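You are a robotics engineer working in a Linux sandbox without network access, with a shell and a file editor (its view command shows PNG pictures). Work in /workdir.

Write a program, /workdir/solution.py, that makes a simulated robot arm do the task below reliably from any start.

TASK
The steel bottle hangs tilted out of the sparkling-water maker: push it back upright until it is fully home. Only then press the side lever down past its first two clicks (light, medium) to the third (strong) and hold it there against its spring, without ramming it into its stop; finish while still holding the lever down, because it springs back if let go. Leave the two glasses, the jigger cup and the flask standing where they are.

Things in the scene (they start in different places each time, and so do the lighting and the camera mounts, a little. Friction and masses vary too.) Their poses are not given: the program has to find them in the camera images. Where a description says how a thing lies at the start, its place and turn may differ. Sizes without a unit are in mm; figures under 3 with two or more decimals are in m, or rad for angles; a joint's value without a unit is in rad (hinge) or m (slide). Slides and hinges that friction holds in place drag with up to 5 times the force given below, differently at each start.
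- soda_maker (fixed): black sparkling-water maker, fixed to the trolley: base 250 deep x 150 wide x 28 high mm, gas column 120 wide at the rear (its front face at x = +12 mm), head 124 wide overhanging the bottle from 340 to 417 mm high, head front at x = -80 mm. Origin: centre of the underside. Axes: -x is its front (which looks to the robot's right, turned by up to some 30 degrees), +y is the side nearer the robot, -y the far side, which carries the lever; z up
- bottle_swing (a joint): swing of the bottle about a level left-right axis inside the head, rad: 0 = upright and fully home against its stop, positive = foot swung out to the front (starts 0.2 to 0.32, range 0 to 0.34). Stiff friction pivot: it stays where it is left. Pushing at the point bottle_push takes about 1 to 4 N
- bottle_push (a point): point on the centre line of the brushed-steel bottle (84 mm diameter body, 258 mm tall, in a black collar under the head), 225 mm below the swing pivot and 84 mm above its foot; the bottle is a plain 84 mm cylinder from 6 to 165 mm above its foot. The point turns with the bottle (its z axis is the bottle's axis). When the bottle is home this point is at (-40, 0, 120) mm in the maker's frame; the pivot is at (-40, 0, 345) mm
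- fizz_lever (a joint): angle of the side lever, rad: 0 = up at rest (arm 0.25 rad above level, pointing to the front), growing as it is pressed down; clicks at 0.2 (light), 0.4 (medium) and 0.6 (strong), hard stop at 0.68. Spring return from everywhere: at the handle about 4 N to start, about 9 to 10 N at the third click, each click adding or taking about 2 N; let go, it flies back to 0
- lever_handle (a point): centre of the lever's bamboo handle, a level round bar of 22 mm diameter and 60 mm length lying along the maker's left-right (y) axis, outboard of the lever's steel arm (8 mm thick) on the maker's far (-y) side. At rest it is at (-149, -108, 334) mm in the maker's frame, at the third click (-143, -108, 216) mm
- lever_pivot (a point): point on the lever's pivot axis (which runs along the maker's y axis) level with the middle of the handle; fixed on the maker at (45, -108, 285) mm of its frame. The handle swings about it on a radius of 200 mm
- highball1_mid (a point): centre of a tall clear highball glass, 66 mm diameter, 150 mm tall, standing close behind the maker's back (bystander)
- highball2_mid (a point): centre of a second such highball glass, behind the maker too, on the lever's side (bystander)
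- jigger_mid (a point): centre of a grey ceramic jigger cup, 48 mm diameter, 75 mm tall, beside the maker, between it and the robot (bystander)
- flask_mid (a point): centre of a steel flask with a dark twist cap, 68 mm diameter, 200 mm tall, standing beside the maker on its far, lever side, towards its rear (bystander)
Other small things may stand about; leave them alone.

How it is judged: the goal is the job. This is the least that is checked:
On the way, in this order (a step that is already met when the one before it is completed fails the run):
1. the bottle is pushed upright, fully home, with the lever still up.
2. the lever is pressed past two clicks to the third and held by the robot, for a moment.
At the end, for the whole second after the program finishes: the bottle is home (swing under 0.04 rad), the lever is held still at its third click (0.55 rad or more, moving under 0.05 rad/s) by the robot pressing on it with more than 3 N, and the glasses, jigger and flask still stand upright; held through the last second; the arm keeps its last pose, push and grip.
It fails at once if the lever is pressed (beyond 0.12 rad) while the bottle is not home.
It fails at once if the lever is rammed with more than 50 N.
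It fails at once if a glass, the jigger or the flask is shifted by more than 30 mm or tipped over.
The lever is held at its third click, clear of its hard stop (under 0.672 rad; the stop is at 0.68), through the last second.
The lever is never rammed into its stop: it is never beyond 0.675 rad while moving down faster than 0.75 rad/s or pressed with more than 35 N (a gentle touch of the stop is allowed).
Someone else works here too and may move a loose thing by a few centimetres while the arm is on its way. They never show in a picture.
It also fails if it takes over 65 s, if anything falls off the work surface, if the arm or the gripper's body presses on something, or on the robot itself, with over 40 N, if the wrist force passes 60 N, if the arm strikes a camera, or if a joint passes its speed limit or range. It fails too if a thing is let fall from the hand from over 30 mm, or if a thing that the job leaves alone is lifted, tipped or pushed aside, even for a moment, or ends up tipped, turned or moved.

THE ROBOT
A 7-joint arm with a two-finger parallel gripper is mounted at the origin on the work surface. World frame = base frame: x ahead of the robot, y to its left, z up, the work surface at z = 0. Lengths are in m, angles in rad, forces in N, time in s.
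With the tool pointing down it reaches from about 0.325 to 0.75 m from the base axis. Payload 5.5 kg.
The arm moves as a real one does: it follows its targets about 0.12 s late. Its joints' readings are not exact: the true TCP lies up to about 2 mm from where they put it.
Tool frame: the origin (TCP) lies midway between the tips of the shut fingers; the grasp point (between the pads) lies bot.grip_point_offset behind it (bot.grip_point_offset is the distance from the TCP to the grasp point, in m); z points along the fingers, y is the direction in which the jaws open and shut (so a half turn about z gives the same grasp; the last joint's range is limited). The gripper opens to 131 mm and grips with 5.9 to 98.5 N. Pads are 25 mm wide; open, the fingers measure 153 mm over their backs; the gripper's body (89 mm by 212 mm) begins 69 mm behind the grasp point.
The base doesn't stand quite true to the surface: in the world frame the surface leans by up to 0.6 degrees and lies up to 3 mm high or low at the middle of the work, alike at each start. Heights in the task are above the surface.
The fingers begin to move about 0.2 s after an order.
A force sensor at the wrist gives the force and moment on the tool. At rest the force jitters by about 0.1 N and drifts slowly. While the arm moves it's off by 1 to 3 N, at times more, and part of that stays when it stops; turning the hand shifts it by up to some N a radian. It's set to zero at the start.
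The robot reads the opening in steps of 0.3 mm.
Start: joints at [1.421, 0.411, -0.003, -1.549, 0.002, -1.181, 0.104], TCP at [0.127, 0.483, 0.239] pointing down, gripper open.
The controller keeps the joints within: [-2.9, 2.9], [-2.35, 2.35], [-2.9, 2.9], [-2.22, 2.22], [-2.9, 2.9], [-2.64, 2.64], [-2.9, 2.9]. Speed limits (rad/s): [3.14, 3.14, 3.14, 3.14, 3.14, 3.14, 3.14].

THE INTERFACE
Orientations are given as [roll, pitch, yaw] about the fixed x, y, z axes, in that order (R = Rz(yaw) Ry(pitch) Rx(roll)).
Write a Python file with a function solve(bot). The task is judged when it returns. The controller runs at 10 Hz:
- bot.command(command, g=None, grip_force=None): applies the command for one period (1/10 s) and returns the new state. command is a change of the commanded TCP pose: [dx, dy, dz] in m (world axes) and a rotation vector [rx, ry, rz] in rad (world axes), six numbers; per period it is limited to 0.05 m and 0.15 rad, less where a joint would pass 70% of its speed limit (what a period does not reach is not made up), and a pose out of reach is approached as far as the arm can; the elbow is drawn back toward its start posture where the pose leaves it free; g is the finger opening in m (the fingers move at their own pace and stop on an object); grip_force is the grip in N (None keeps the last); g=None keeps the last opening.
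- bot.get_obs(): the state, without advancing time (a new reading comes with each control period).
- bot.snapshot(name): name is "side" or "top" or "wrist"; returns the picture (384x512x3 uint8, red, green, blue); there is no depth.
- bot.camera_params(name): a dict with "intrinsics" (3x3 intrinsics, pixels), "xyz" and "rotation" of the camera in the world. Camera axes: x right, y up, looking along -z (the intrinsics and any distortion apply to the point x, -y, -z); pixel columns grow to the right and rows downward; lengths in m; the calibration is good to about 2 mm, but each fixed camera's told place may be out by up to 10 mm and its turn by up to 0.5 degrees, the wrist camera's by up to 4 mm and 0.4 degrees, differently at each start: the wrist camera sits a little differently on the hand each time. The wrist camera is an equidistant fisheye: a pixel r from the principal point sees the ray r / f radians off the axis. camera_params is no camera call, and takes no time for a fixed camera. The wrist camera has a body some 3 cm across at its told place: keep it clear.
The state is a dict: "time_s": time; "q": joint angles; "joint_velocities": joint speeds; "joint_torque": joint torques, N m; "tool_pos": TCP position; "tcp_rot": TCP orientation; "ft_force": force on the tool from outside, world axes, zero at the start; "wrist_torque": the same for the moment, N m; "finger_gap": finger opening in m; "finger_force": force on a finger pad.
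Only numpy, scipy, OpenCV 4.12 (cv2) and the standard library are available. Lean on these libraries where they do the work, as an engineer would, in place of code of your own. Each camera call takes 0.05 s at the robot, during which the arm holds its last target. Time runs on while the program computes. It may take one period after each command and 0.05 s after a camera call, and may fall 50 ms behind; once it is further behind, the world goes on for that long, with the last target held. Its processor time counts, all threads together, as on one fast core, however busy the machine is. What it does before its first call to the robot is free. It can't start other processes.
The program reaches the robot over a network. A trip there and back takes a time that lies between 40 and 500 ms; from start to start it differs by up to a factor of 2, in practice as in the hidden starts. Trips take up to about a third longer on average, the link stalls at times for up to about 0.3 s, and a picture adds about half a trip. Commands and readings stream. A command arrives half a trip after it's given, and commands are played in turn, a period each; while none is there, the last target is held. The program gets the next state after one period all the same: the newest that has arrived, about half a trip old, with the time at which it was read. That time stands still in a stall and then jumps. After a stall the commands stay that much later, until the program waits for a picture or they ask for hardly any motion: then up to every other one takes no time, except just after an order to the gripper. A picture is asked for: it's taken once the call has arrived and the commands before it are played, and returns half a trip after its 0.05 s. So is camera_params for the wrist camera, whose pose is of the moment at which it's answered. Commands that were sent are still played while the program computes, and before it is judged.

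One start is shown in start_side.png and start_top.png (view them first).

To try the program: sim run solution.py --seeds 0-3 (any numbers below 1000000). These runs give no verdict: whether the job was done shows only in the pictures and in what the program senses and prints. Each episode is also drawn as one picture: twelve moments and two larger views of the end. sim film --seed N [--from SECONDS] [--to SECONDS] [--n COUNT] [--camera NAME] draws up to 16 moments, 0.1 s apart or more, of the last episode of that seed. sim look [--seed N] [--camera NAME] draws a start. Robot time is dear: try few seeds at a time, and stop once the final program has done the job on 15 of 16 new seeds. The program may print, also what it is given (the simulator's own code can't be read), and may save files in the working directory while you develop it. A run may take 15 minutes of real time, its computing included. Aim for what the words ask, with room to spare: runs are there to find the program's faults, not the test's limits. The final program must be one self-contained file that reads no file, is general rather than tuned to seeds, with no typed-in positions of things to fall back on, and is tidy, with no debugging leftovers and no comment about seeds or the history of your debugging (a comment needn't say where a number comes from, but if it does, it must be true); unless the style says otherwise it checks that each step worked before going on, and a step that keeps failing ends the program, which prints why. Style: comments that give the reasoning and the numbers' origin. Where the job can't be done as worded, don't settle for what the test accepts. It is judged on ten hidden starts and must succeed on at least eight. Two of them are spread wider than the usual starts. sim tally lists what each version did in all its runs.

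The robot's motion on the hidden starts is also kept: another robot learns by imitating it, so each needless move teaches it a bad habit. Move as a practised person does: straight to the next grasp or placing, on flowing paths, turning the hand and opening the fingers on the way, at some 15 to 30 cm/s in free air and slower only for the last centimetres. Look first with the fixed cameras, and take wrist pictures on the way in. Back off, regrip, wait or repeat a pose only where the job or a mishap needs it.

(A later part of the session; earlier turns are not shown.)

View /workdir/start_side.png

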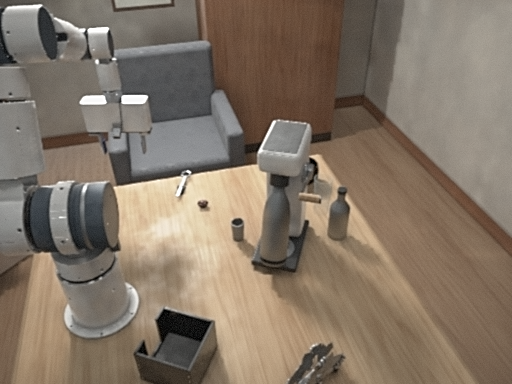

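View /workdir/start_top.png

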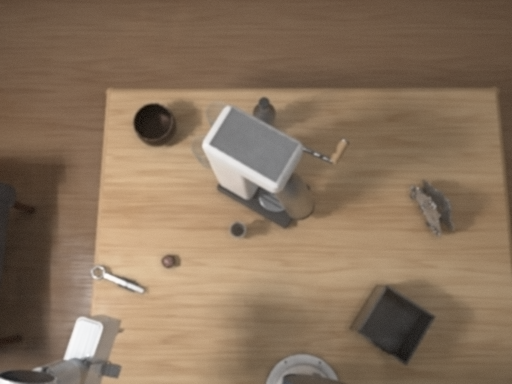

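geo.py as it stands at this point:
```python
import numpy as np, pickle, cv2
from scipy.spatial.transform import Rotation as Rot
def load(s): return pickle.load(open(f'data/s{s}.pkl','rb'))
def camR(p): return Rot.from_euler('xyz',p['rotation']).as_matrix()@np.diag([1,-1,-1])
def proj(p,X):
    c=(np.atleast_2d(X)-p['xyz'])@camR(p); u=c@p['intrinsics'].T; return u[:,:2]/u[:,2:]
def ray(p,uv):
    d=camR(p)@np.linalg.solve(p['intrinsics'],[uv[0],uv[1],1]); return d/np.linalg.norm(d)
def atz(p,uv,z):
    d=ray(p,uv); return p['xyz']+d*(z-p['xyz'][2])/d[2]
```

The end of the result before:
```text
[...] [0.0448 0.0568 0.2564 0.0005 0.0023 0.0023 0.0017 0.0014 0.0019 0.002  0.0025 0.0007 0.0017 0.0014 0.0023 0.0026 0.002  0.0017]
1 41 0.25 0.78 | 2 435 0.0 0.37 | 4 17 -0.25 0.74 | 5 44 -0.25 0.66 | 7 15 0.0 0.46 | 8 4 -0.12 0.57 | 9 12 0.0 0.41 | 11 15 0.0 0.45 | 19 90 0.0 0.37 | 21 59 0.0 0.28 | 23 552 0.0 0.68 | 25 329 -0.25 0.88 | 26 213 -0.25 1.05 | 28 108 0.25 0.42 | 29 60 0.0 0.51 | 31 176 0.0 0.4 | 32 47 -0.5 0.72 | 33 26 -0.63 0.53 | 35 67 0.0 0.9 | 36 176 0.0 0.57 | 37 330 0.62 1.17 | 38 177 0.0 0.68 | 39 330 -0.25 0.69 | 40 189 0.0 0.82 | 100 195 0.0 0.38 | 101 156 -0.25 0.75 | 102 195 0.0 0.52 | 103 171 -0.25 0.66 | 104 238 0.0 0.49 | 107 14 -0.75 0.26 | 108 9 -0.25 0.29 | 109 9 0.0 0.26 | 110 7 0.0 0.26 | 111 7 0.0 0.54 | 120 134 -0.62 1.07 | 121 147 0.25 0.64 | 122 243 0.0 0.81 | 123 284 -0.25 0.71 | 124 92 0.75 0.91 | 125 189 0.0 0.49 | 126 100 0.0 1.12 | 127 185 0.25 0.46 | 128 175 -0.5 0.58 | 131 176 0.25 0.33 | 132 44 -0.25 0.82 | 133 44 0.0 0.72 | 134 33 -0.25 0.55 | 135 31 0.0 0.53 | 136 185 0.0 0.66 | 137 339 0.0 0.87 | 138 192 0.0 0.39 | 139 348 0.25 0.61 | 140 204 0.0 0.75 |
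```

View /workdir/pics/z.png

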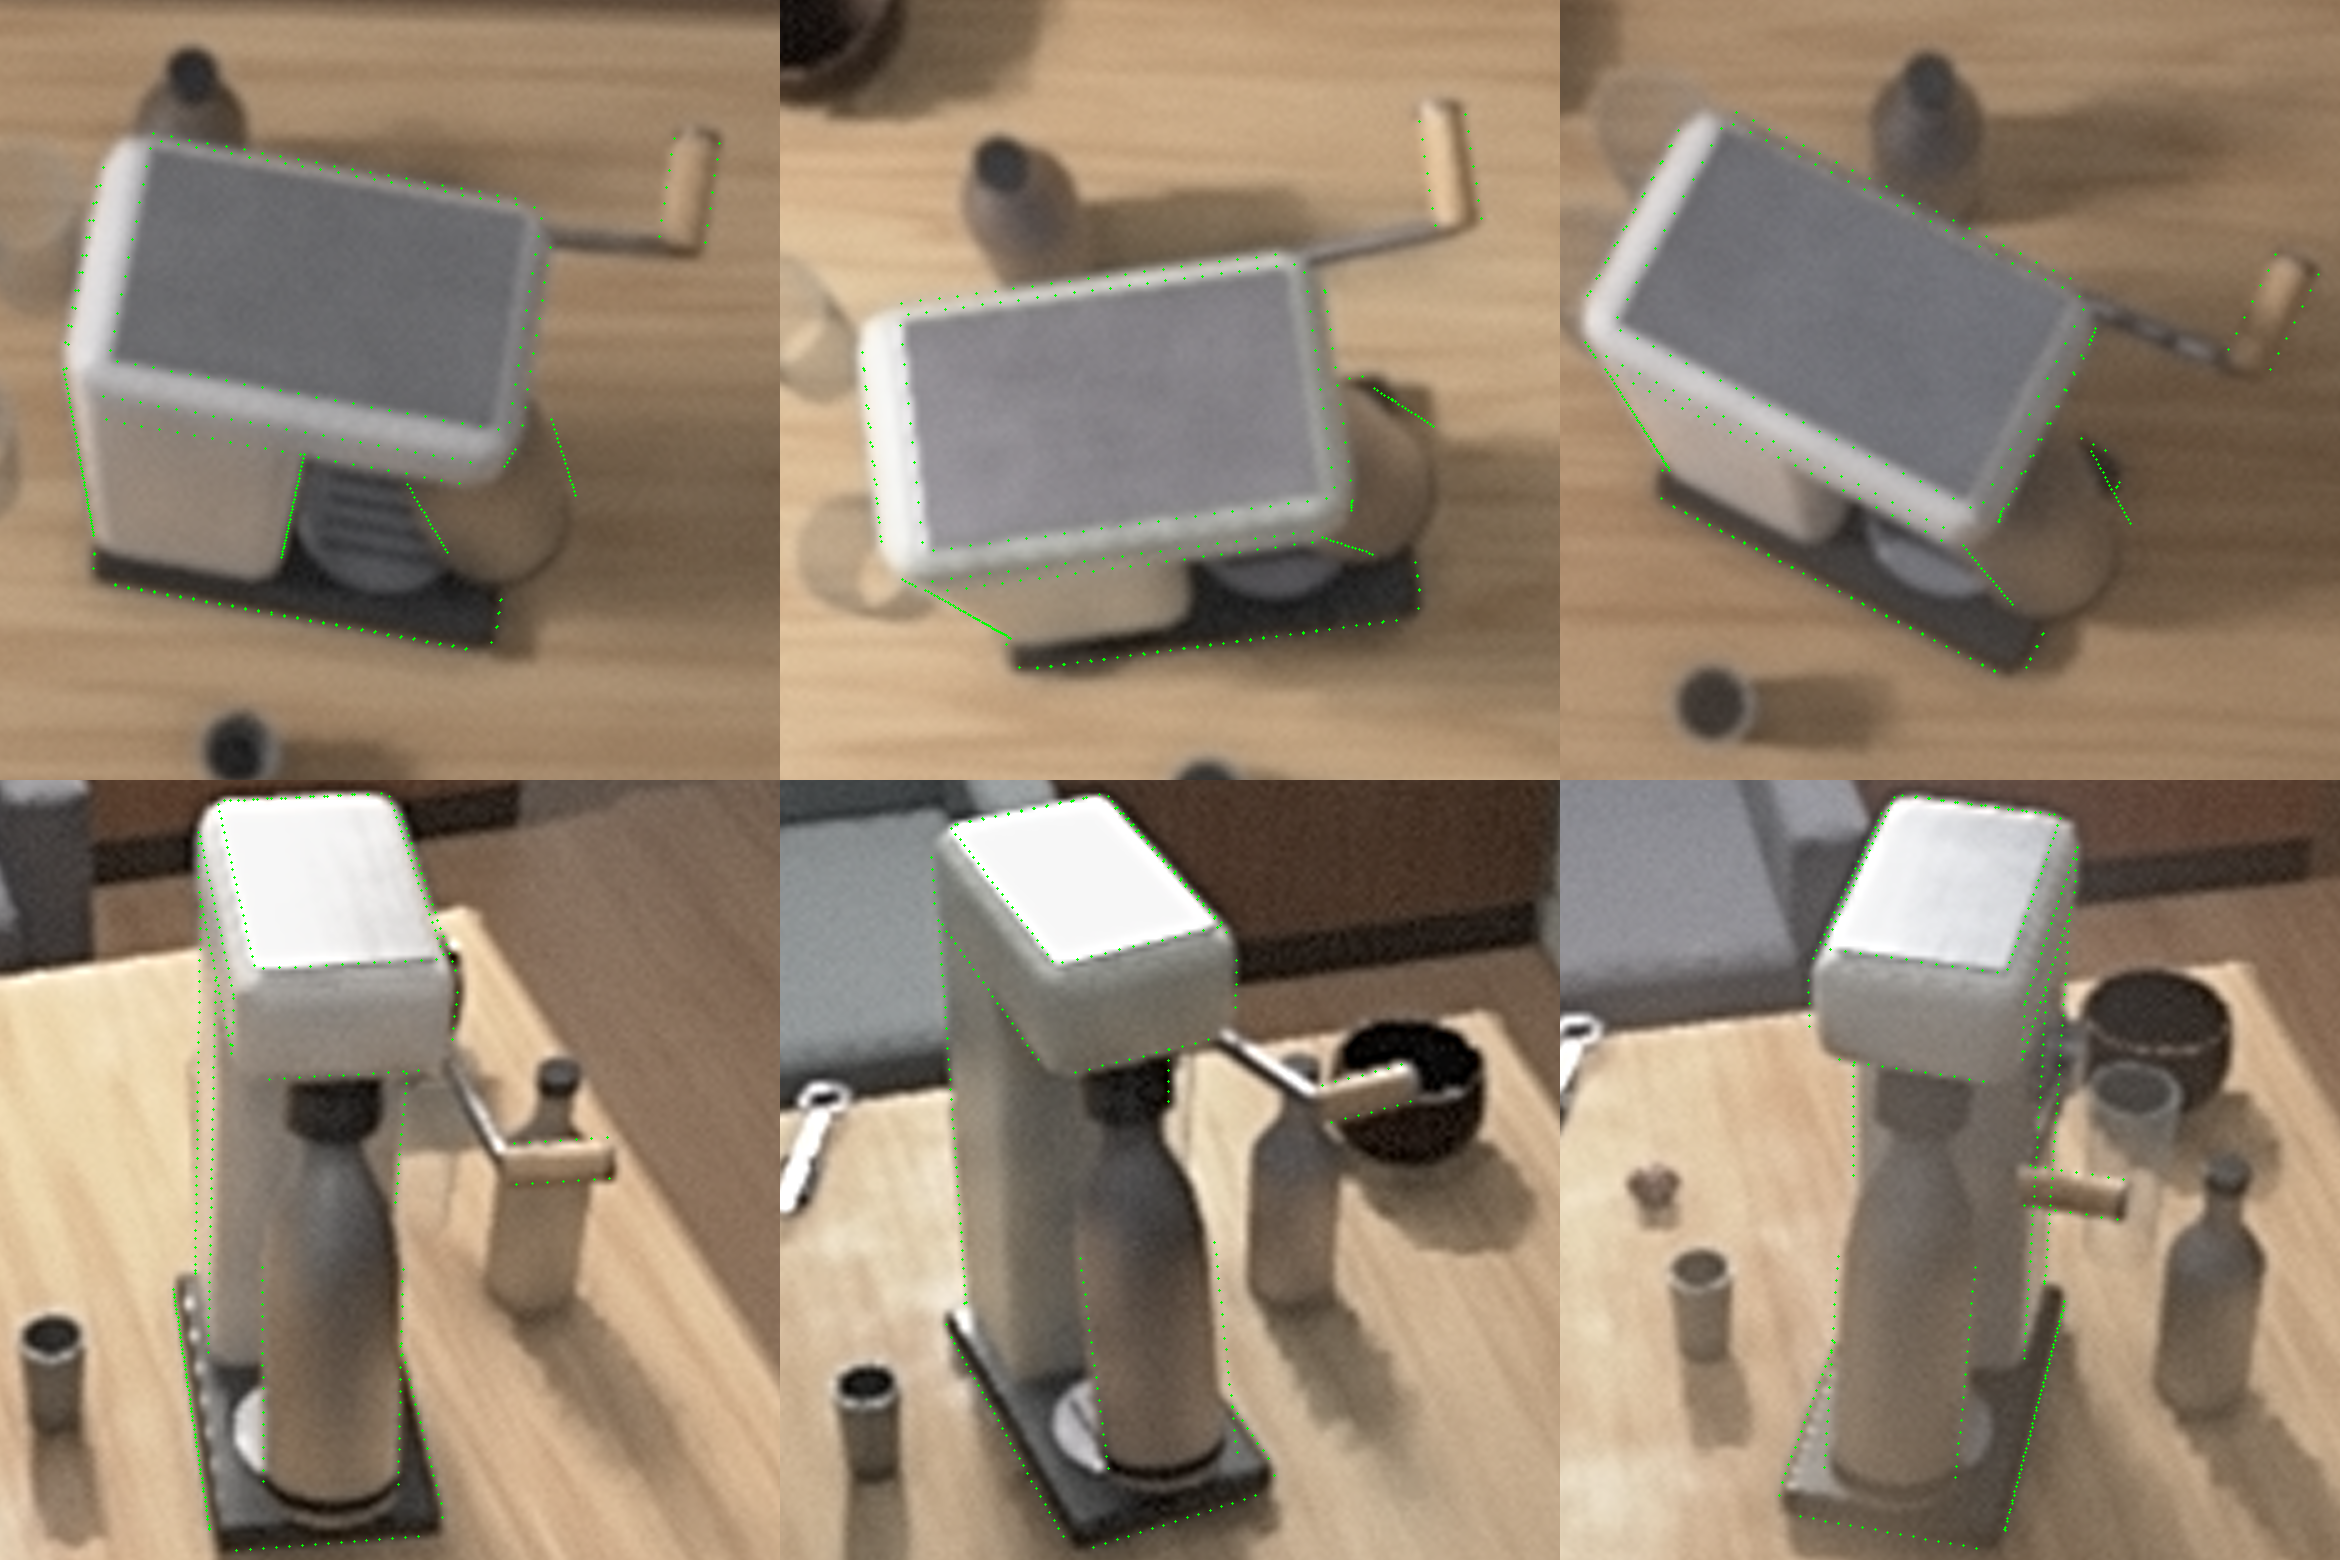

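```bash
cd /workdir; cat > solution.py <<'E'
"""Push the soda maker's bottle home, then hold its lever at the third click.

1. The maker's outline is fitted to the edges in both fixed pictures. Edges serve better
   than colours here: the steel mirrors the room and the handle has the table's hue.
2. The hand swings round to the front of the bottle, shutting its fingers on the way, and
   one wrist picture sharpens the fit.
3. The fingertips push the bottle along its arc until the wrist feels the stop.
4. They rise round the handle and press it along its arc. The clicks are felt as a ripple
   in the force, whose phase tells where the third one is.

Units are m, rad, N and s. Points are in the maker's frame unless they are called world.
"""
import cv2
import numpy as np
from scipy.interpolate import CubicSpline, PchipInterpolator
from scipy.ndimage import maximum_filter
from scipy.optimize import least_squares
from scipy.spatial.transform import Rotation as Rot

# ---- The maker. Sizes are the task's, except the rounding radii, the backs of head and
# column, the top plate and the bottle's neck, which were taken from pictures.
BOXES = [  # low corner, high corner, rounding radius
    ((-0.125, -0.075, 0.000), (0.125, 0.075, 0.028), 0.006),  # base
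    ((0.012, -0.060, 0.000), (0.125, 0.060, 0.400), 0.018),   # column
    ((-0.080, -0.062, 0.340), (0.125, 0.062, 0.412), 0.015),  # head, below its plate
]
PLATE = [(-0.070, -0.051, 0.417), (0.104, -0.051, 0.417),
         (0.104, 0.051, 0.417), (-0.070, 0.051, 0.417)]
BOTTLE_PIVOT = np.array([-0.040, 0.0, 0.345])
BOTTLE_RADIUS = 0.042
BOTTLE_LEVELS = [-0.309, -0.144, -0.100, -0.051, 0.0]   # from foot to pivot ...
BOTTLE_RADII = [0.042, 0.042, 0.036, 0.020, 0.025]      # ... and the radius at each
PUSH_SPOT = np.array([-BOTTLE_RADIUS, 0.0, -0.225])     # the wall in front of bottle_push
USUAL_SWING = 0.26                                      # middle of the 0.2 to 0.32 at the start
LEVER_PIVOT = np.array([0.045, -0.108, 0.285])
LEVER_LENGTH = 0.200
LEVER_RISE = 0.25                                       # above level, at rest
HANDLE_RADIUS = 0.011
HANDLE_HALF = np.array([0.0, 0.030, 0.0])
CLICK_PITCH = 0.2
HOLD_ANGLE = 0.605  # in the third click (0.6), 11 mm or more from both 0.55 and 0.672

# ---- The robot. Shoulder and hand length were fitted to logged joint angles and TCP poses.
TICK = 0.1
SHOULDER = np.array([0.0, 0.0, 0.355])
HAND_LENGTH = 0.384            # wrist to TCP
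WRIST_SPAN = (0.42, 0.71)      # shoulder to wrist, well inside the elbow's 0.36 to 0.79
TIP_HALF = (0.0125, 0.008)     # the shut tips' end face: pad width; thickness from a picture
STIFFNESS = 3500.0             # N/m, from the arm's give while it holds the lever
GRIPPER_ROW = 238              # the gripper's body fills the wrist picture below this row

# Tilt of the fingers from the vertical toward the maker. The first keeps hand and camera
# from under the head and handle; the second is about the handle's direction of travel at
# the third click (0.35), so that the spring pushes squarely on the tips there.
PUSH_PITCH, PRESS_PITCH = 0.7, 0.3
FREE_SPEED, WORK_SPEED, CREEP_SPEED = 0.28, 0.06, 0.012
# Force limits: free air (the sensor errs by some N); the bottle (up to 5 x 4 N of drag, and
# as much friction across it); the lever (12 N at most, and 35 N would count as ramming).
FREE_LIMIT, PUSH_LIMIT, PRESS_LIMIT = 15.0, 36.0, 24.0
TRIES = 2


class StepFailed(Exception):
    """A step did not have the effect that it should."""


def unit(v):
    return v / np.linalg.norm(v, axis=-1, keepdims=True)


def matrix(rotvec):
    return cv2.Rodrigues(np.array(rotvec, float))[0]


def on_bottle(points, swing):
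    """Points of the bottle, given from its pivot, in the maker's frame."""
    return BOTTLE_PIVOT + points @ matrix([0, swing, 0]).T


def handle_centre(angle):
    rise = LEVER_RISE - angle
    return LEVER_PIVOT + LEVER_LENGTH * np.array([-np.cos(rise), 0.0, np.sin(rise)])


class Maker:
    """The maker's pose, from [x, y, z, lean about x, lean about y, yaw, bottle swing]."""

    def __init__(self, params):
        self.params = np.array(params[:7], float)
        self.origin, self.swing = self.params[:3], self.params[6]
        self.axes = matrix([params[3], params[4], 0]) @ matrix([0, 0, params[5]])

    def to_world(self, points):
        return self.origin + np.asarray(points) @ self.axes.T

    def from_world(self, points):
        return (points - self.origin) @ self.axes

    def shifted(self, offset):
        return Maker(np.r_[self.to_world(offset), self.params[3:]])


# ------------------------------------------------------------------------------- seeing

def rods(swing):
    """The maker's edges as (end, end, radius); the bottle is the last."""
    found = [(PLATE[i - 1], PLATE[i], 0.0) for i in range(4)]
    for low, high, radius in BOXES:
        low, high = np.add(low, radius), np.subtract(high, radius)
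        for corner in np.ndindex(2, 2, 2):
            start = np.where(corner, high, low)
            found += [(start, np.where(np.arange(3) == axis, high, start), radius)
                      for axis in range(3) if not corner[axis]]
    found.append((handle_centre(0) - HANDLE_HALF, handle_centre(0) + HANDLE_HALF, HANDLE_RADIUS))
    found.append((*on_bottle(np.outer(BOTTLE_LEVELS[:2], [0, 0, 1]), swing), BOTTLE_RADIUS))
    return found


def inside(points, swing):
    """Which points lie within the maker or its bottle (the surface itself is outside)."""
    local = (points - BOTTLE_PIVOT) @ matrix([0, swing, 0])
    wall = np.interp(local[..., 2], BOTTLE_LEVELS, BOTTLE_RADII, left=0, right=0)
    within = np.hypot(local[..., 0], local[..., 1]) < wall - 1e-7
    for low, high, radius in BOXES:
        core = np.clip(points, np.add(low, radius), np.subtract(high, radius))
        within |= np.linalg.norm(points - core, axis=-1) < radius - 1e-7
    return within


def outline(maker, world_eye, spacing):
    """Points on the visible outline, their directions, and which lie on the bottle."""
    eye = maker.from_world(world_eye)
    starts, ends, radii = map(np.array, zip(*rods(maker.swing)))
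    counts = np.ceil(np.linalg.norm(ends - starts, axis=1) / spacing).astype(int)
    rod, share, side = map(np.array, zip(*[
        (i, (k + 0.5) / count, side) for i, count in enumerate(counts)
        for k in range(count) for side in ((1, -1) if radii[i] else (1,))]))
    along, radius = unit(ends - starts)[rod], radii[rod, None]
    centres = starts[rod] + share[:, None] * (ends - starts)[rod]
    # A round rod's outline runs where the lines of sight graze it.
    to_eye = np.cross(np.cross(along, eye - centres), along)
    sine = np.minimum(radius / np.linalg.norm(to_eye, axis=1, keepdims=True), 1)
    sideways = side[:, None] * np.cross(along, unit(to_eye))
    points = centres + radius * (sine * unit(to_eye) + np.sqrt(1 - sine ** 2) * sideways)
    steps = np.r_[0, np.geomspace(0.004, 0.45, 24)]
    sight = points[:, None] + unit(eye - points)[:, None] * steps[:, None]
    seen = ~inside(sight, maker.swing).any(axis=1)
    return points[seen], along[seen], rod[seen] == len(radii) - 1


class View:
    """One picture's colour gradients, with its camera."""

    def __init__(self, picture, intrinsics, eye, rotation, on_wrist=False):
        self.intrinsics, self.eye = np.asarray(intrinsics), np.asarray(eye)
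        self.axes = rotation.as_matrix() * [1, -1, -1]
        self.on_wrist = on_wrist
        self.size = np.array([picture.shape[1], GRIPPER_ROW if on_wrist else picture.shape[0]])
        # Spread of the camera's told place and turn: half of the task's bounds.
        self.doubt = np.repeat([0.002, 0.0035] if on_wrist else [0.005, 0.0044], 3)
        # Dividing by the brightness lets one set of thresholds serve in any lighting.
        level = cv2.GaussianBlur(picture / np.float32(picture.mean() + 40), (0, 0), 0.8)
        self.gradients = [cv2.Sobel(level, -1, dx, 1 - dx, scale=1 / 8) for dx in (1, 0)]

    def pixels(self, x, y, z):
        """Column and row of points in camera axes."""
        if self.on_wrist:
            off_axis = np.hypot(x, y) + 1e-9
            scale = np.arctan2(off_axis, z) / off_axis
        else:
            scale = 1 / z
        (fx, _, cx), (_, fy, cy), _ = self.intrinsics.tolist()
        return x * scale * fx + cx, y * scale * fy + cy

    def project(self, world, error):
        """Pixels of world points, given the camera's error in place and turn."""
        local = (world - self.eye - error[:3]) @ (matrix(error[3:]) @ self.axes)
        return np.column_stack(self.pixels(*local.T))

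    def expected_edges(self, maker, error, spacing):
        """Outline points in view: their places, bottle flags, pixels and pixel normals."""
        points, along, is_bottle = outline(maker, self.eye, spacing)
        pixels = self.project(maker.to_world(points), error)
        ahead = self.project(maker.to_world(points + 0.001 * along), error)
        normals = unit(ahead - pixels)[:, ::-1] * [1, -1]
        keep = ((pixels > 0) & (pixels < self.size - 1)).all(axis=1)
        return points[keep], is_bottle[keep], pixels[keep], normals[keep]

    def edge_maps(self):
        """For each of 8 directions, how clearly (0 to 1) such an edge passes within 2 px."""
        gx, gy = self.gradients
        xx, xy, yy = (cv2.transform(g, np.ones((1, 3))) for g in (gx * gx, gx * gy, gy * gy))
        maps = []
        for angle in np.arange(8) * np.pi / 8:
            c, s = float(np.cos(angle)), float(np.sin(angle))
            across = np.abs(c * c * xx + 2 * c * s * xy + s * s * yy)
            # The gradient along the edge counts against it, which mutes noise and corners.
            clarity = np.sqrt(across) - 1.5 * np.sqrt(np.abs(xx + yy - across))
            widened = cv2.dilate(np.clip(clarity / 0.06, 0, 1), np.ones((5, 5), np.uint8))
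            maps.append(cv2.blur(widened, (3, 3)))
        return np.array(maps)

    def scores(self, maps, maker, shifts, spacing):
        """Mean edge clarity along the outline, for each world shift of the maker."""
        points, _, _, normals = self.expected_edges(maker, np.zeros(6), spacing)
        direction = np.rint(np.arctan2(normals[:, 1], normals[:, 0]) * 8 / np.pi) % 8
        local = ((maker.to_world(points) - self.eye) @ self.axes).astype(np.float32)
        moved = (shifts @ self.axes).astype(np.float32)
        column, row = self.pixels(*(np.add.outer(m, p) for m, p in zip(moved.T, local.T)))
        # With the maps stacked one below another, a single remap reads them all.
        height, width = maps.shape[1:]
        row = row.clip(0, height - 1) + (height * direction).astype(np.float32)
        return cv2.remap(maps.reshape(-1, width), column, row, cv2.INTER_NEAREST).mean(axis=1)

    def nearest_edges(self, pixels, normals, reach):
        """The best edge within `reach` px along each normal, and whether there is one."""
        offsets = np.arange(-reach, reach + 0.01, 0.25)
        probes = (pixels[:, None] + normals[:, None] * offsets[:, None]).astype(np.float32)
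        slope = sum(cv2.remap(g, probes, None, cv2.INTER_LINEAR) * n[:, None, None]
                    for g, n in zip(self.gradients, normals.T))
        contrast = np.linalg.norm(slope, axis=2)
        is_peak = (contrast == maximum_filter(contrast, (1, 5))) & (contrast > 0.025)
        is_peak[:, [0, -1]] = False
        # Contrast is capped so that of two clear edges the nearer wins.
        merit = is_peak * np.minimum(contrast, 0.1) * np.exp(-(offsets / reach) ** 2)
        return pixels + normals * offsets[merit.argmax(axis=1), None], is_peak.any(axis=1)


def fit(views, maker, errors, reaches):
    """Fit the maker's pose and each camera's error to the edges, in narrowing rounds.

    Returns both, and for each view the share of the outline that met an edge.
    """
    state = np.r_[maker.params, np.ravel(errors)]
    # Place and yaw are free; height and lean are held near the surface's 3 mm and 0.6 degrees.
    prior = np.r_[state[:2], 0, 0, 0, state[5], USUAL_SWING, np.zeros(6 * len(views))]
    doubt = np.concatenate([[1, 1, 0.002, 0.005, 0.005, 1, 0.04]] + [v.doubt for v in views])
    for reach in reaches:
        maker, matches, support = Maker(state), [], []
        for view, error in zip(views, state[7:].reshape(-1, 6)):
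            points, is_bottle, pixels, normals = view.expected_edges(maker, error, 0.009)
            edges, met = view.nearest_edges(pixels, normals, reach)
            per_swing = np.cross([0, 1, 0], points - BOTTLE_PIVOT) * is_bottle[:, None]
            matches.append((view, points[met], per_swing[met], edges[met], normals[met]))
            support.append(met.sum() / max(len(met), 1))

        def residuals(trial):
            moved, misses = Maker(trial), []
            for match, error in zip(matches, trial[7:].reshape(-1, 6)):
                view, points, per_swing, edges, normals = match
                world = moved.to_world(points + (moved.swing - maker.swing) * per_swing)
                misses.append(((view.project(world, error) - edges) * normals).sum(axis=1))
            # Cauchy loss on the edges alone (taken as good to 1.5 px): the priors stay square.
            miss, soft = np.concatenate(misses), reach / 4
            robust = np.sign(miss) * soft * np.sqrt(np.log1p((miss / soft) ** 2))
            return np.concatenate([robust / 1.5, (trial - prior) / doubt])

        state = least_squares(residuals, state, x_scale=0.01, max_nfev=4).x
    return Maker(state), state[7:].reshape(-1, 6), support


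class Eyes:
    """Finds the maker with the fixed cameras and refines that with the wrist camera."""

    MIN_SUPPORT = 0.55   # share of the outline that must lie within 2 px of an edge

    def __init__(self, bot):
        self.bot, self.views, self.errors = bot, [], None
        # With the wrist camera's mount known, its pose needs no further call on the way.
        told = bot.camera_params("wrist")
        position, rotation = tcp_pose(bot.get_obs())
        self.wrist_intrinsics = told["intrinsics"]
        self.mount_place = rotation.inv().apply(told["xyz"] - position)
        self.mount_turn = rotation.inv() * Rot.from_euler("xyz", told["rotation"])

    def fixed_view(self, name):
        told = self.bot.camera_params(name)
        return View(self.bot.snapshot(name), told["intrinsics"], told["xyz"],
                    Rot.from_euler("xyz", told["rotation"]))

    @staticmethod
    def candidates(view):
        """The likeliest poses on the surface ahead of the robot, the best first."""
        grid = np.mgrid[0.30:0.78:0.01, -0.20:0.48:0.01, 0:1].reshape(3, -1).T
        centre, maps = grid.mean(axis=0), view.edge_maps()
        # The front looks to the robot's right, give or take some 30 degrees and a margin.
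        yaws = np.radians(np.arange(40, 141, 5))
        scores = np.array([view.scores(maps, Maker([*centre, 0, 0, yaw, USUAL_SWING]),
                                       grid - centre, 0.018) for yaw in yaws])
        for _ in range(4):
            turn, place = np.unravel_index(scores.argmax(), scores.shape)
            yield Maker([*grid[place], 0, 0, yaws[turn], USUAL_SWING])
            near = np.linalg.norm(grid - grid[place], axis=1) < 0.025
            scores[max(turn - 2, 0):turn + 3, near] = 0

    def find(self):
        """The first candidate from the top picture that the side picture bears out."""
        for _ in range(TRIES):
            self.views = [self.fixed_view("top"), self.fixed_view("side")]
            for guess in self.candidates(self.views[0]):
                maker, self.errors, support = fit(self.views, guess, np.zeros((2, 6)),
                                                  (9, 6, 4, 3, 2))
                if min(support) > self.MIN_SUPPORT:
                    return maker
        raise StepFailed("the maker was not found in the fixed pictures")

    def refine(self, maker):
        """The pose after a wrist picture; the old one if that picture is unclear."""
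        picture = self.bot.snapshot("wrist")
        position, rotation = tcp_pose(self.bot.get_obs())
        view = View(picture, self.wrist_intrinsics, position + rotation.apply(self.mount_place),
                    rotation * self.mount_turn, on_wrist=True)
        # 10 mm and 0.5 degrees at a metre: the fixed cameras may be some 20 mm out.
        shifts = np.mgrid[-0.02:0.021:0.002, -0.02:0.021:0.002, 0:1].reshape(3, -1).T
        shift = shifts[view.scores(view.edge_maps(), maker, shifts, 0.006).argmax()]
        # The fixed cameras are shifted along, so that their outlines stay matched.
        errors = np.vstack([self.errors + np.r_[shift, 0, 0, 0], np.zeros(6)])
        better, _, support = fit(self.views + [view], maker.shifted(shift @ maker.axes),
                                 errors, (6, 3, 2))
        if min(support) > self.MIN_SUPPORT:
            return better
        print("The wrist picture was unclear; going on with the earlier estimate.")
        return maker


# ------------------------------------------------------------------------------- moving

def tcp_pose(state):
    return np.array(state["tool_pos"]), Rot.from_euler("xyz", state["tcp_rot"])


class Arm:
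    """Streams world poses to the robot and keeps the readings that come back."""

    def __init__(self, bot):
        self.bot, self.readings, self.speed = bot, [], 0.0
        self.adopt_pose()

    def adopt_pose(self):
        """At rest in free air, take the measured pose as the commanded one.

        Commands are changes of pose, so this drops whatever the controller left undone.
        """
        self.state = self.bot.get_obs()
        self.position, self.rotation = tcp_pose(self.state)

    def send(self, position, rotation):
        """Command one period, fingers shut. Returns False if no fresh reading came."""
        move = position - self.position
        state = self.bot.command(np.r_[move, (rotation * self.rotation.inv()).as_rotvec()],
                                 g=None if self.readings else 0.0)
        fresh = state["time_s"] > self.state["time_s"]
        self.position, self.rotation, self.state = position, rotation, state
        self.speed = np.linalg.norm(move) / TICK
        if fresh:
            self.readings.append(state)
        return fresh

    def nudge(self, move):
        return self.send(self.position + move, self.rotation)

    def settle(self):
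        """Hold until the readings show the TCP at rest (under 4 mm/s), 2 s at most."""
        for _ in range(20):
            before = self.state
            if self.nudge(0.0):
                moved = np.linalg.norm(self.state["tool_pos"] - before["tool_pos"])
                if moved < 0.004 * (self.state["time_s"] - before["time_s"]):
                    return

    def load(self):
        return np.linalg.norm(self.state["ft_force"])

    def glide(self, poses, speed, limit, end_speed=0.0, unloading=False):
        """Follow a spline through (position, rotation) poses, going on from the present speed.

        Fails above `limit` N; when `unloading`, the old load is given 1.2 s to fade.
        """
        start = self.rotation
        points = np.array([self.position] + [p for p, _ in poses])
        turns = [np.zeros(3)] + [(r * start.inv()).as_rotvec() for _, r in poses]
        knots = np.r_[0, np.cumsum(np.linalg.norm(np.diff(points, axis=0), axis=1) + 1e-6)]
        path, turn = CubicSpline(knots, points, bc_type="natural"), PchipInterpolator(knots, turns)
        for tick, u in enumerate(timetable(path, self.speed, speed, end_speed)):
            self.send(path(u), Rot.from_rotvec(turn(u)) * start)
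            if self.load() > limit and not (unloading and tick * TICK < 1.2):
                load = self.load()
                self.send(np.array(self.state["tool_pos"]), self.rotation)   # give way
                self.settle()
                raise StepFailed(f"the hand met an unexpected force of {load:.0f} N")


def timetable(path, start_speed, top_speed, end_speed):
    """The path's parameter at each period, slowing for bends and for the ends."""
    acceleration = top_speed / 0.45   # full speed within half a second
    u = np.linspace(0, path.x[-1], 300)
    steps = np.linalg.norm(np.diff(path(u), axis=0), axis=1) + 1e-12
    bend = np.linalg.norm(np.diff(unit(path(u, 1) + 1e-12), axis=0), axis=1) / steps
    squared = np.minimum(top_speed ** 2, acceleration / (bend[1:] + 1e-9))
    squared = np.r_[start_speed ** 2, squared, end_speed ** 2]
    # No speed may exceed what can be reached from, or braked to, any other: v^2 = v0^2 + 2 a s.
    distance = np.r_[0, np.cumsum(steps)]
    speeds = np.sqrt((squared + 2 * acceleration * np.abs(distance[:, None] - distance)).min(axis=1))
    times = np.r_[0, np.cumsum(2 * steps / (speeds[1:] + speeds[:-1]))]
    return np.interp(np.linspace(0, times[-1], int(np.ceil(times[-1] / TICK)) + 1)[1:], times, u)


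def hand_rotation(maker, pitch, spots):
    """Hand pitched toward the maker, camera ahead and jaws along the maker's y axis.

    It leans sideways just as far as the elbow needs to reach all the spots with ease.
    """
    leans = np.linspace(-0.55, 0.55, 45)
    rotations = Rot.from_matrix(maker.axes) * Rot.from_euler(
        "xyx", [[np.pi, -pitch, lean] for lean in leans])
    wrists = maker.to_world(spots)[:, None] - rotations.apply([0, 0, HAND_LENGTH])
    span = np.linalg.norm(wrists - SHOULDER, axis=2)
    strain = np.abs(span - span.clip(*WRIST_SPAN)).max(axis=0)
    return rotations[np.lexsort((np.abs(leans), strain))[0]]


# --------------------------------------------------------------------------- the bottle

# Some 40 mm short of a fully tilted bottle, with the base's front corners in the wrist picture.
STANDOFF = np.array([-0.205, 0.0, 0.135])


def travel_to_bottle(arm, maker, rotation):
    """One sweep between the robot and the maker, to the standoff."""
    # A lane 0.23 from the maker's middle leaves 60 mm between the gripper's body and the head,
    # and 0.26 high it is well above glasses and jigger. If that lane comes close to the
    # robot itself, the body goes over the head instead and only the fingers pass beside it.
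    room = np.linalg.norm(maker.to_world([[x, 0.23, 0] for x in (0.12, 0, -0.1)]), axis=1).min()
    height = np.interp(room, [0.31, 0.38], [0.41, 0.26])
    lane = np.interp(room, [0.22, 0.31], [0.14, 0.23])
    way = maker.to_world([[0.12, lane, height], [-0.10, lane - 0.02, height],
                          [-0.205, 0.08, (height + STANDOFF[2]) / 2], STANDOFF])
    turn = (rotation * arm.rotation.inv()).as_rotvec()
    poses = [(point, Rot.from_rotvec(share * turn) * arm.rotation)
             for point, share in zip(way, (0.3, 0.65, 0.95, 1.0))]
    if maker.from_world(arm.position)[0] < 0.14:   # already beside the maker: no way round its back
        poses = poses[1:]
    arm.glide(poses, FREE_SPEED, FREE_LIMIT)


def push_bottle(arm, maker, rotation):
    """Push the bottle onto its stop. Returns the maker's pose as corrected by that touch."""
    # The tips are tilted, so it is their upper edge that touches.
    edge = rotation.apply([TIP_HALF[0], 0, 0])
    inward = maker.axes[:, 0]
    home = maker.to_world(on_bottle(PUSH_SPOT, 0)) - edge
    first = len(arm.readings)

    def gap(state):
        return (home - state["tool_pos"]) @ inward

    def excess():
        """The push beyond the pivot's own drag, as felt over the last stretch before home."""
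        drag = [s["ft_force"] @ inward for s in arm.readings[first:] if gap(s) > 0.010]
        return np.median(drag[-5:]) - arm.state["ft_force"] @ inward

    # Follow the spot's arc to 0.03 rad (7 mm, more than the wrist camera errs) short of home.
    arm.glide([(maker.to_world(on_bottle(PUSH_SPOT, swing)) - edge, rotation)
               for swing in np.linspace(0.30, 0.03, 4)], WORK_SPEED, PUSH_LIMIT, CREEP_SPEED)

    # Feel for the stop. Readings come some 0.3 s late, so slow down as the force builds and
    # stand still while the link stalls. 5 N is well clear of the sensor's error at this speed.
    fresh = True
    for _ in range(60):
        if excess() > 5.0 or arm.load() > PUSH_LIMIT or gap(arm.state) < -0.015:
            break
        pace = np.clip(1 - excess() / 6.0, 0, 1) * fresh
        fresh = arm.nudge(inward * CREEP_SPEED * TICK * pace)
    short = gap(arm.state)
    if excess() < 3.0:
        raise StepFailed("the bottle's stop was not felt")
    if short > 0.009:   # 0.04 rad at the spot
        raise StepFailed(f"the bottle stuck {1000 * short:.0f} mm short of home")
    print(f"Bottle home: its stop was felt {1000 * -short:+.1f} mm from where it was expected.")
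    return maker.shifted([-short, 0, 0])


def bring_bottle_home(arm, eyes, maker):
    rotation = hand_rotation(maker, PUSH_PITCH, [STANDOFF, on_bottle(PUSH_SPOT, 0)])
    travel_to_bottle(arm, maker, rotation)
    for _ in range(TRIES):
        arm.nudge(0.0)   # the arm is a period behind its targets: let it arrive for the picture
        maker = eyes.refine(maker)
        arm.adopt_pose()
        try:
            return push_bottle(arm, maker, rotation)
        except StepFailed as reason:
            print(f"Pushing failed: {reason}.")
            arm.glide([(maker.to_world(STANDOFF), rotation)], FREE_SPEED, FREE_LIMIT, unloading=True)
    raise StepFailed("the bottle would not go home, so the lever was left alone")


# ---------------------------------------------------------------------------- the lever

class Lever:
    """Relates the lever's angle to the pose of the fingertips that rest on its handle."""

    CLEAR = -0.08   # the angle at which the tips are 16 mm above the resting handle

    def __init__(self, maker):
        self.maker = maker
        self.rotation = hand_rotation(maker, PRESS_PITCH,
                                      [handle_centre(-0.2), handle_centre(HOLD_ANGLE)])
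        self.normal = np.array([-np.sin(PRESS_PITCH), 0.0, np.cos(PRESS_PITCH)])
        # If the hand leans sideways, one side of the tips' face is lower and touches first.
        jaw_axis = self.rotation.apply([0, 1, 0]) @ maker.axes
        self.lift = HANDLE_RADIUS + TIP_HALF[1] * abs(jaw_axis @ self.normal)
        self.angles = np.linspace(-0.3, 0.9, 61)
        self.depths = [-self.tips(angle) @ self.normal for angle in self.angles]

    def tips(self, angle):
        # The handle turns with the lever, so the tips roll with it rather than drag on it,
        # and end with it almost under their middle.
        roll = HANDLE_RADIUS * (angle - 0.45) * np.cross(self.normal, [0, 1, 0])
        return handle_centre(angle) + self.lift * self.normal + roll

    def pose(self, angle):
        return self.maker.to_world(self.tips(angle)), self.rotation

    def arc(self, start, end):
        return [self.pose(angle) for angle in np.linspace(start, end, 6)[1:]]

    def angle(self, world_tcp):
        return np.interp(-self.maker.from_world(world_tcp) @ self.normal, self.depths, self.angles)

    def feel(self, readings):
        """For each reading, the lever's angle and the force against its direction of travel."""
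        angles = self.angle(np.array([s["tool_pos"] for s in readings]))
        forces = np.array([s["ft_force"] for s in readings]) @ self.maker.axes
        forces -= np.median(forces[:5], axis=0)   # the first readings are from free air
        dip = angles - LEVER_RISE
        return angles, forces[:, 2] * np.cos(dip) - forces[:, 0] * np.sin(dip)


def click_offset(angles, forces):
    """How much further down than expected the clicks are felt; 0 if they are unclear.

    A click helps the lever just before its middle and resists just after it: a sine that
    rises through zero at each click, on top of the spring's straight line.
    """
    pressed = angles > 0.06
    angles, phase = angles[pressed], 2 * np.pi * angles[pressed] / CLICK_PITCH
    if len(angles) < 9:
        return 0.0
    terms = np.column_stack([np.sin(phase), np.cos(phase), angles, np.ones_like(angles)])
    sine, cosine = np.linalg.lstsq(terms, forces[pressed], rcond=None)[0][:2]
    offset = np.arctan2(-cosine, sine) * CLICK_PITCH / (2 * np.pi)
    # The ripple should be near 2 N, and the handle's height is known to 6 mm (0.03 rad).
    return np.clip(offset, -0.03, 0.03) if np.hypot(sine, cosine) > 0.8 else 0.0


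def travel_to_lever(arm, lever):
    """Back off the bottle, rise 30 mm in front of the handle and curl over onto it."""
    way = lever.maker.to_world([[-0.135, -0.012, 0.150], [-0.208, -0.080, 0.300],
                                [-0.185, -0.106, 0.372]])
    # The hand stays well tilted until its body and camera have risen past the handle.
    turn = (lever.rotation * arm.rotation.inv()).as_rotvec()
    poses = [(point, Rot.from_rotvec(share * turn) * arm.rotation)
             for point, share in zip(way, (0.05, 0.6, 0.95))]
    arm.glide(poses + [lever.pose(lever.CLEAR)], FREE_SPEED, FREE_LIMIT, WORK_SPEED, unloading=True)


def press_lever(arm, lever):
    """From just above the handle, press it to the third click and check that it is held."""
    first = len(arm.readings) - 3
    arm.glide(lever.arc(lever.CLEAR, 0.54), WORK_SPEED, PRESS_LIMIT, WORK_SPEED)
    # Two clicks have been felt by now. Aim deeper by the arm's give under the 9.5 N spring.
    offset = click_offset(*lever.feel(arm.readings[first:]))
    aim = HOLD_ANGLE + offset + 9.5 / STIFFNESS / LEVER_LENGTH
    for _ in range(3):
        arm.glide([lever.pose(aim)], WORK_SPEED, PRESS_LIMIT)
        arm.settle()
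        angles, forces = lever.feel(arm.readings[first:])
        angle, force = angles[-1] - click_offset(angles, forces), forces[-1]
        if force < 4.0:   # even at rest the spring needs 4 N
            raise StepFailed("the fingertips are not on the handle")
        if abs(angle - HOLD_ANGLE) < 0.025:
            print(f"Lever held at the third click: {angle:.3f} rad, {force:.1f} N.")
            return
        aim += np.clip(HOLD_ANGLE - angle, -0.03, 0.03)
    raise StepFailed(f"the lever stays at {angle:.2f} rad")


def hold_lever_down(arm, eyes, maker):
    lever = Lever(maker)
    travel_to_lever(arm, lever)
    for attempt in range(TRIES):
        if attempt:
            lever = Lever(eyes.refine(lever.maker))
            arm.adopt_pose()
            arm.glide([lever.pose(lever.CLEAR)], WORK_SPEED, FREE_LIMIT)
        try:
            return press_lever(arm, lever)
        except StepFailed as reason:
            print(f"Pressing failed: {reason}.")
            # Going back up the same arc lets the lever return gently and can't hook it.
            arm.glide(lever.arc(lever.angle(arm.position), 2 * lever.CLEAR), 2 * WORK_SPEED,
                      PRESS_LIMIT, unloading=True)
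            arm.settle()
    raise StepFailed("the lever could not be held at its third click")


def solve(bot):
    cv2.setNumThreads(1)   # all threads' time counts, and the pictures are small
    arm, eyes = Arm(bot), Eyes(bot)
    try:
        maker = bring_bottle_home(arm, eyes, eyes.find())
        hold_lever_down(arm, eyes, maker)
    except StepFailed as reason:
        print(f"Stopped: {reason}.")
E
cat > t2.py <<'E'
import solution as S,numpy as np,time,pickle
from geo import load
np.set_printoptions(precision=3,suppress=True,linewidth=200)
S.cv2.setNumThreads(1)
def mk(im,p): return S.View(im,p['intrinsics'],p['xyz'],S.Rot.from_euler('xyz',p['rotation']))
for s in range(16):
    d=load(s);t0=time.process_time();V=[mk(d[n],d[n+'_p']) for n in('top','side')]
    c=list(S.Eyes.candidates(V[0]));t1=time.process_time();r=[S.fit(V,g,np.zeros((2,6)),(9,6,4,3,2)) for g in c]
    print(s,r[0][0].params,np.array(r[0][2]),[(round(float(min(a[2])),2),int(1e3*np.linalg.norm(a[0].origin-r[0][0].origin))) for a in r[1:]],'%.2f %.2f'%(t1-t0,(time.process_time()-t1)/4))
E
OMP_NUM_THREADS=1 python3 t2.py
cat > kin.py <<'E'
"""Offline check of the planned paths: IK, joint limits, clearances."""
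import solution as S,numpy as np,itertools
from solution import Rot,matrix
np.set_printoptions(precision=2,suppress=True,linewidth=220)
Q0=np.array([1.421,.411,-.003,-1.549,.002,-1.181,.104]);SG=[1,1,1,-1,1,-1,1];LIM=np.array([2.9,2.35,2.9,2.22,2.9,2.64,2.9])
OFF={1:[0,.1194,.4363],3:[0,-.0977,.3494],5:[0,-.0742,.3842]}
def fk(q):
    R=np.eye(3);p=np.array([0,0,.3554]);A=[];O=[];L=[]
    for i in range(7):
        a=np.array([0,i%2,1-i%2])*SG[i];A.append(R@a);O.append(p);R=R@matrix(a*q[i])
        if i in OFF: L.append((p,p+R[:,1]*OFF[i][1],p+R@OFF[i]));p=p+R@OFF[i]
    A=np.array(A);return p,R@np.diag([-1,-1,1]),np.vstack([np.cross(A,p-np.array(O)).T,A.T]),L
def box(a,b,n=(4,9,4)): return np.array(list(itertools.product(*[np.linspace(x,y,k) for x,y,k in zip(a,b,n)])))
BODY=box((-.045,-.106,-.17),(.045,.106,-.08),(5,15,5));FING=box((-.0125,-.01,-.08),(.0125,.01,0),(3,2,9))
def seg(P,a,b):
    a,b=np.array(a),np.array(b);t=np.clip((P-a)@(b-a)/((b-a)@(b-a)),0,1);return np.linalg.norm(P-a-t[:,None]*(b-a),axis=1)
def dist(P,sw,la):
    d=[np.linalg.norm(P-np.clip(P,lo,hi),axis=1) for lo,hi,r in S.BOXES];h=S.handle_centre(la)
    d+=[seg(P,*S.on_bottle(np.array([[0,0,-.309],[0,0,-.12]]),sw))-.042,seg(P,h-S.HANDLE_HALF,h+S.HANDLE_HALF)-.011,seg(P,h+[0,.034,0],S.LEVER_PIVOT+[0,.034,0])-.01]
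    return np.min(d)
class Bot:
    def __init__(s): s.q=Q0.copy();s.p,s.R=fk(s.q)[:2];s.t=0;s.log=[]
    def get_obs(s):
        p,R=fk(s.q)[:2];return dict(time_s=s.t,tool_pos=p,tcp_rot=Rot.from_matrix(R).as_euler('xyz'),ft_force=np.zeros(3))
    def command(s,c,g=None):
        s.p=s.p+c[:3];s.R=matrix(c[3:])@s.R;q=s.q.copy()
        for k in range(5):
            p,R,J,_=fk(q);Ji=J.T@np.linalg.inv(J@J.T+1e-5*np.eye(6))
            q+=Ji@np.r_[s.p-p,Rot.from_matrix(s.R@R.T).as_rotvec()]+(k==0)*.03*(np.eye(7)-Ji@J)@((Q0-q)*[0,0,1,0,0,0,0])
        s.log.append((q,np.abs(q-s.q).max()*10,np.linalg.norm(c[3:])));s.q=q;s.t+=.1;return s.get_obs()
def rep(b,m,sw,lev=None,fing=True):
    o=[]
    for q,v,w in b.log:
        p,R,_,L=fk(q);la=max(0,lev.angle(p)) if lev else 0;T=lambda X:m.from_world(p+np.array(X)@R.T)
        ln=lambda a,c:np.linspace(a,c,10)
        d=min(dist(T(BODY),sw,la),dist(T([[.068,0,-.181]]),sw,la)-.02,dist(T(ln([0,0,-.19],[0,0,-.384])),sw,la)-.048,dist(m.from_world(ln(L[1][1],L[1][2])),sw,la)-.065)
        B=p+BODY@R.T;me=min((seg(B,[0,0,0],[0,0,.36])-.09).min(),(seg(B,L[0][0],L[0][1])-.09).min(),(seg(B,L[0][1],L[0][2])-.07).min())
        o.append([d*1e3,dist(T(FING),sw,la)*1e3 if fing else 99,me*1e3,(LIM-abs(q)).min(),-v,-w])
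    n=len(b.log);b.log=[];return np.r_[np.min(o,0),n]
def run(a):
    m=S.Maker([a[0],a[1],0,0,0,a[2],.32]);b=Bot();arm=S.Arm(b)
    r=S.hand_rotation(m,S.PUSH_PITCH,[S.STANDOFF,S.on_bottle(S.PUSH_SPOT,0)]);S.travel_to_bottle(arm,m,r);o=[rep(b,m,.32)]
    arm.glide([(m.to_world(S.on_bottle(S.PUSH_SPOT,s))-r.apply([.0125,0,0]),r) for s in(.3,.15,0)],.06,9);o.append(rep(b,m,0,fing=False))
    l=S.Lever(m);S.travel_to_lever(arm,l);b.log=b.log[:-2];o.append(rep(b,m,0));arm.glide(l.arc(l.CLEAR,.63),.06,9);o.append(rep(b,m,0,l,False));return np.array(o)
if __name__=='__main__':
    from multiprocessing import Pool
    C=list(itertools.product((.41,.46,.53,.58,.65),(.02,.17,.33),(.87,1.2,1.57,1.95)));O=np.array(Pool(4).map(run,C))
    for i,n in enumerate(('transit','push','rise','press')):
        print(n,'ticks',O[:,i,6].min(),O[:,i,6].max())
        for j,k in enumerate(('body','finger','self','limit','-qd','-w')):
            w=np.argsort(O[:,i,j])[:4];print('  ',k,'med %.2f'%np.median(O[:,i,j]),[(round(float(O[x,i,j]),2),C[x]) for x in w])
E
OMP_NUM_THREADS=1 python3 kin.py
```

```text
0 [ 0.591  0.148 -0.     0.005  0.007  1.048  0.213] [0.914 0.941] [(0.76, 2), (0.48, 16), (0.66, 15)] 0.39 0.21
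1 [ 0.538  0.186 -0.001  0.004  0.006  1.348  0.287] [0.912 0.95 ] [(0.6, 6), (0.51, 43), (0.59, 16)] 0.29 0.21
2 [0.603 0.07  0.001 0.002 0.    1.409 0.242] [0.923 0.901] [(0.76, 8), (0.68, 18), (0.88, 1)] 0.38 0.26
3 [ 0.477  0.195 -0.001  0.001  0.002  1.728  0.209] [0.953 0.952] [(0.62, 4), (0.6, 6), (0.57, 9)] 0.38 0.21
4 [ 0.484  0.153 -0.001  0.005  0.005  1.187  0.272] [0.935 0.924] [(0.76, 5), (0.85, 0), (0.66, 8)] 0.28 0.23
5 [ 0.468  0.242 -0.001  0.002 -0.     1.709  0.258] [0.831 0.938] [(0.62, 7), (0.62, 1), (0.69, 3)] 0.36 0.19
6 [0.549 0.187 0.    0.003 0.002 1.477 0.281] [0.881 0.934] [(0.64, 5), (0.52, 10), (0.43, 15)] 0.26 0.21
7 [ 0.551  0.226 -0.001  0.003  0.003  1.049  0.232] [0.918 0.889] [(0.74, 10), (0.45, 26), (0.53, 17)] 0.46 0.24
8 [0.465 0.121 0.    0.002 0.005 1.199 0.294] [0.902 0.904] [(0.51, 19), (0.73, 3), (0.65, 12)] 0.36 0.22
9 [ 0.479  0.092 -0.     0.002  0.003  1.677  0.232] [0.869 0.942] [(0.77, 0), (0.61, 3), (0.37, 295)] 0.34 0.23
10 [0.524 0.136 0.001 0.005 0.005 1.123 0.222] [0.897 0.904] [(0.88, 0), (0.67, 11), (0.56, 12)] 0.35 0.22
11 [0.503 0.115 0.    0.003 0.004 1.14  0.307] [0.934 0.92 ] [(0.74, 5), (0.8, 1), (0.74, 16)] 0.31 0.23
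12 [ 0.455  0.289 -0.     0.002  0.002  1.506  0.265] [0.899 0.925] [(0.49, 14), (0.6, 0), (0.39, 126)] 0.33 0.22
13 [0.472 0.218 0.    0.001 0.005 1.747 0.225] [0.844 0.91 ] [(0.64, 3), (0.52, 8), (0.62, 11)] 0.29 0.22
14 [ 0.535  0.183 -0.001 -0.     0.003  1.359  0.253] [0.858 0.928] [(0.55, 6), (0.56, 3), (0.85, 0)] 0.38 0.24
15 [ 0.525  0.235 -0.     0.004  0.006  0.979  0.251] [0.83  0.952] [(0.62, 17), (0.65, 5), (0.51, 13)] 0.33 0.23
transit ticks 19.0 44.0
   body med 45.62 [(17.79, (0.46, 0.33, 0.87)), (18.49, (0.58, 0.33, 0.87)), (19.14, (0.41, 0.33, 0.87)), (19.15, (0.53, 0.33, 0.87))]
   finger med 42.53 [(40.99, (0.65, 0.02, 1.95)), (40.99, (0.46, 0.17, 0.87)), (40.99, (0.58, 0.02, 1.95)), (40.99, (0.53, 0.33, 0.87))]
   self med 142.53 [(15.06, (0.41, 0.17, 0.87)), (34.81, (0.41, 0.02, 0.87)), (40.58, (0.41, 0.33, 0.87)), (49.78, (0.41, 0.17, 1.2))]
   limit med 0.38 [(-0.07, (0.41, 0.33, 0.87)), (0.01, (0.46, 0.33, 0.87)), (0.02, (0.53, 0.02, 1.95)), (0.07, (0.41, 0.17, 0.87))]
   -qd med -1.73 [(-4.23, (0.41, 0.33, 1.57)), (-4.07, (0.65, 0.02, 1.95)), (-3.87, (0.41, 0.02, 1.95)), (-3.46, (0.53, 0.02, 1.95))]
   -w med -0.04 [(-0.17, (0.41, 0.33, 0.87)), (-0.13, (0.46, 0.33, 0.87)), (-0.09, (0.53, 0.33, 0.87)), (-0.09, (0.41, 0.33, 1.2))]
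push ticks 23.0 23.0
   body med 26.68 [(23.05, (0.41, 0.17, 1.2)), (23.57, (0.46, 0.33, 1.2)), (24.23, (0.58, 0.17, 0.87)), (24.23, (0.46, 0.02, 0.87))]
   finger med 99.00 [(99.0, (0.41, 0.02, 0.87)), (99.0, (0.41, 0.02, 1.2)), (99.0, (0.41, 0.02, 1.57)), (99.0, (0.41, 0.02, 1.95))]
   self med 254.22 [(76.83, (0.41, 0.17, 0.87)), (80.33, (0.41, 0.33, 0.87)), (123.51, (0.46, 0.33, 0.87)), (125.56, (0.41, 0.02, 0.87))]
   limit med 0.43 [(-0.14, (0.53, 0.02, 1.95)), (-0.02, (0.58, 0.02, 1.95)), (0.02, (0.41, 0.17, 0.87)), (0.03, (0.41, 0.33, 0.87))]
   -qd med -0.12 [(-1.42, (0.65, 0.02, 1.95)), (-0.33, (0.58, 0.02, 1.95)), (-0.25, (0.53, 0.02, 1.95)), (-0.25, (0.53, 0.02, 0.87))]
   -w med -0.00 [(-0.0, (0.53, 0.17, 1.57)), (-0.0, (0.46, 0.17, 1.57)), (-0.0, (0.58, 0.33, 1.57)), (-0.0, (0.53, 0.33, 1.57))]
rise ticks 17.0 17.0
   body med 29.33 [(13.1, (0.41, 0.17, 1.2)), (13.27, (0.46, 0.33, 1.2)), (14.62, (0.46, 0.02, 0.87)), (14.62, (0.58, 0.17, 0.87))]
   finger med 3.65 [(3.33, (0.41, 0.33, 0.87)), (3.33, (0.41, 0.17, 0.87)), (3.34, (0.46, 0.17, 0.87)), (3.34, (0.41, 0.33, 1.2))]
   self med 240.29 [(116.92, (0.41, 0.17, 0.87)), (119.85, (0.41, 0.33, 0.87)), (144.96, (0.41, 0.02, 0.87)), (164.16, (0.46, 0.33, 0.87))]
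   limit med 0.47 [(-0.14, (0.53, 0.02, 1.95)), (-0.02, (0.58, 0.02, 1.95)), (0.02, (0.41, 0.17, 0.87)), (0.1, (0.46, 0.02, 1.95))]
   -qd med -0.70 [(-3.7, (0.65, 0.02, 1.95)), (-1.26, (0.41, 0.33, 0.87)), (-1.14, (0.46, 0.33, 0.87)), (-0.99, (0.58, 0.33, 1.2))]
   -w med -0.05 [(-0.07, (0.46, 0.17, 0.87)), (-0.07, (0.41, 0.33, 1.2)), (-0.07, (0.53, 0.33, 0.87)), (-0.07, (0.58, 0.33, 0.87))]
press ticks 27.0 27.0
   body med 48.30 [(34.96, (0.58, 0.17, 1.57)), (34.96, (0.58, 0.33, 1.57)), (34.96, (0.46, 0.02, 1.95)), (34.98, (0.53, 0.02, 1.57))]
   finger med 99.00 [(99.0, (0.41, 0.02, 0.87)), (99.0, (0.41, 0.02, 1.2)), (99.0, (0.41, 0.02, 1.57)), (99.0, (0.41, 0.02, 1.95))]
   self med 271.02 [(172.95, (0.41, 0.17, 0.87)), (208.68, (0.41, 0.33, 0.87)), (215.34, (0.41, 0.02, 0.87)), (215.66, (0.46, 0.17, 0.87))]
   limit med 0.83 [(0.22, (0.41, 0.17, 0.87)), (0.3, (0.58, 0.02, 1.95)), (0.3, (0.46, 0.17, 0.87)), (0.32, (0.41, 0.33, 0.87))]
   -qd med -0.15 [(-0.26, (0.65, 0.02, 1.95)), (-0.2, (0.65, 0.33, 0.87)), (-0.19, (0.65, 0.33, 1.2)), (-0.19, (0.58, 0.33, 1.2))]
   -w med -0.00 [(-0.0, (0.41, 0.02, 1.2)), (-0.0, (0.46, 0.02, 1.57)), (-0.0, (0.53, 0.17, 1.57)), (-0.0, (0.53, 0.33, 1.57))]
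```

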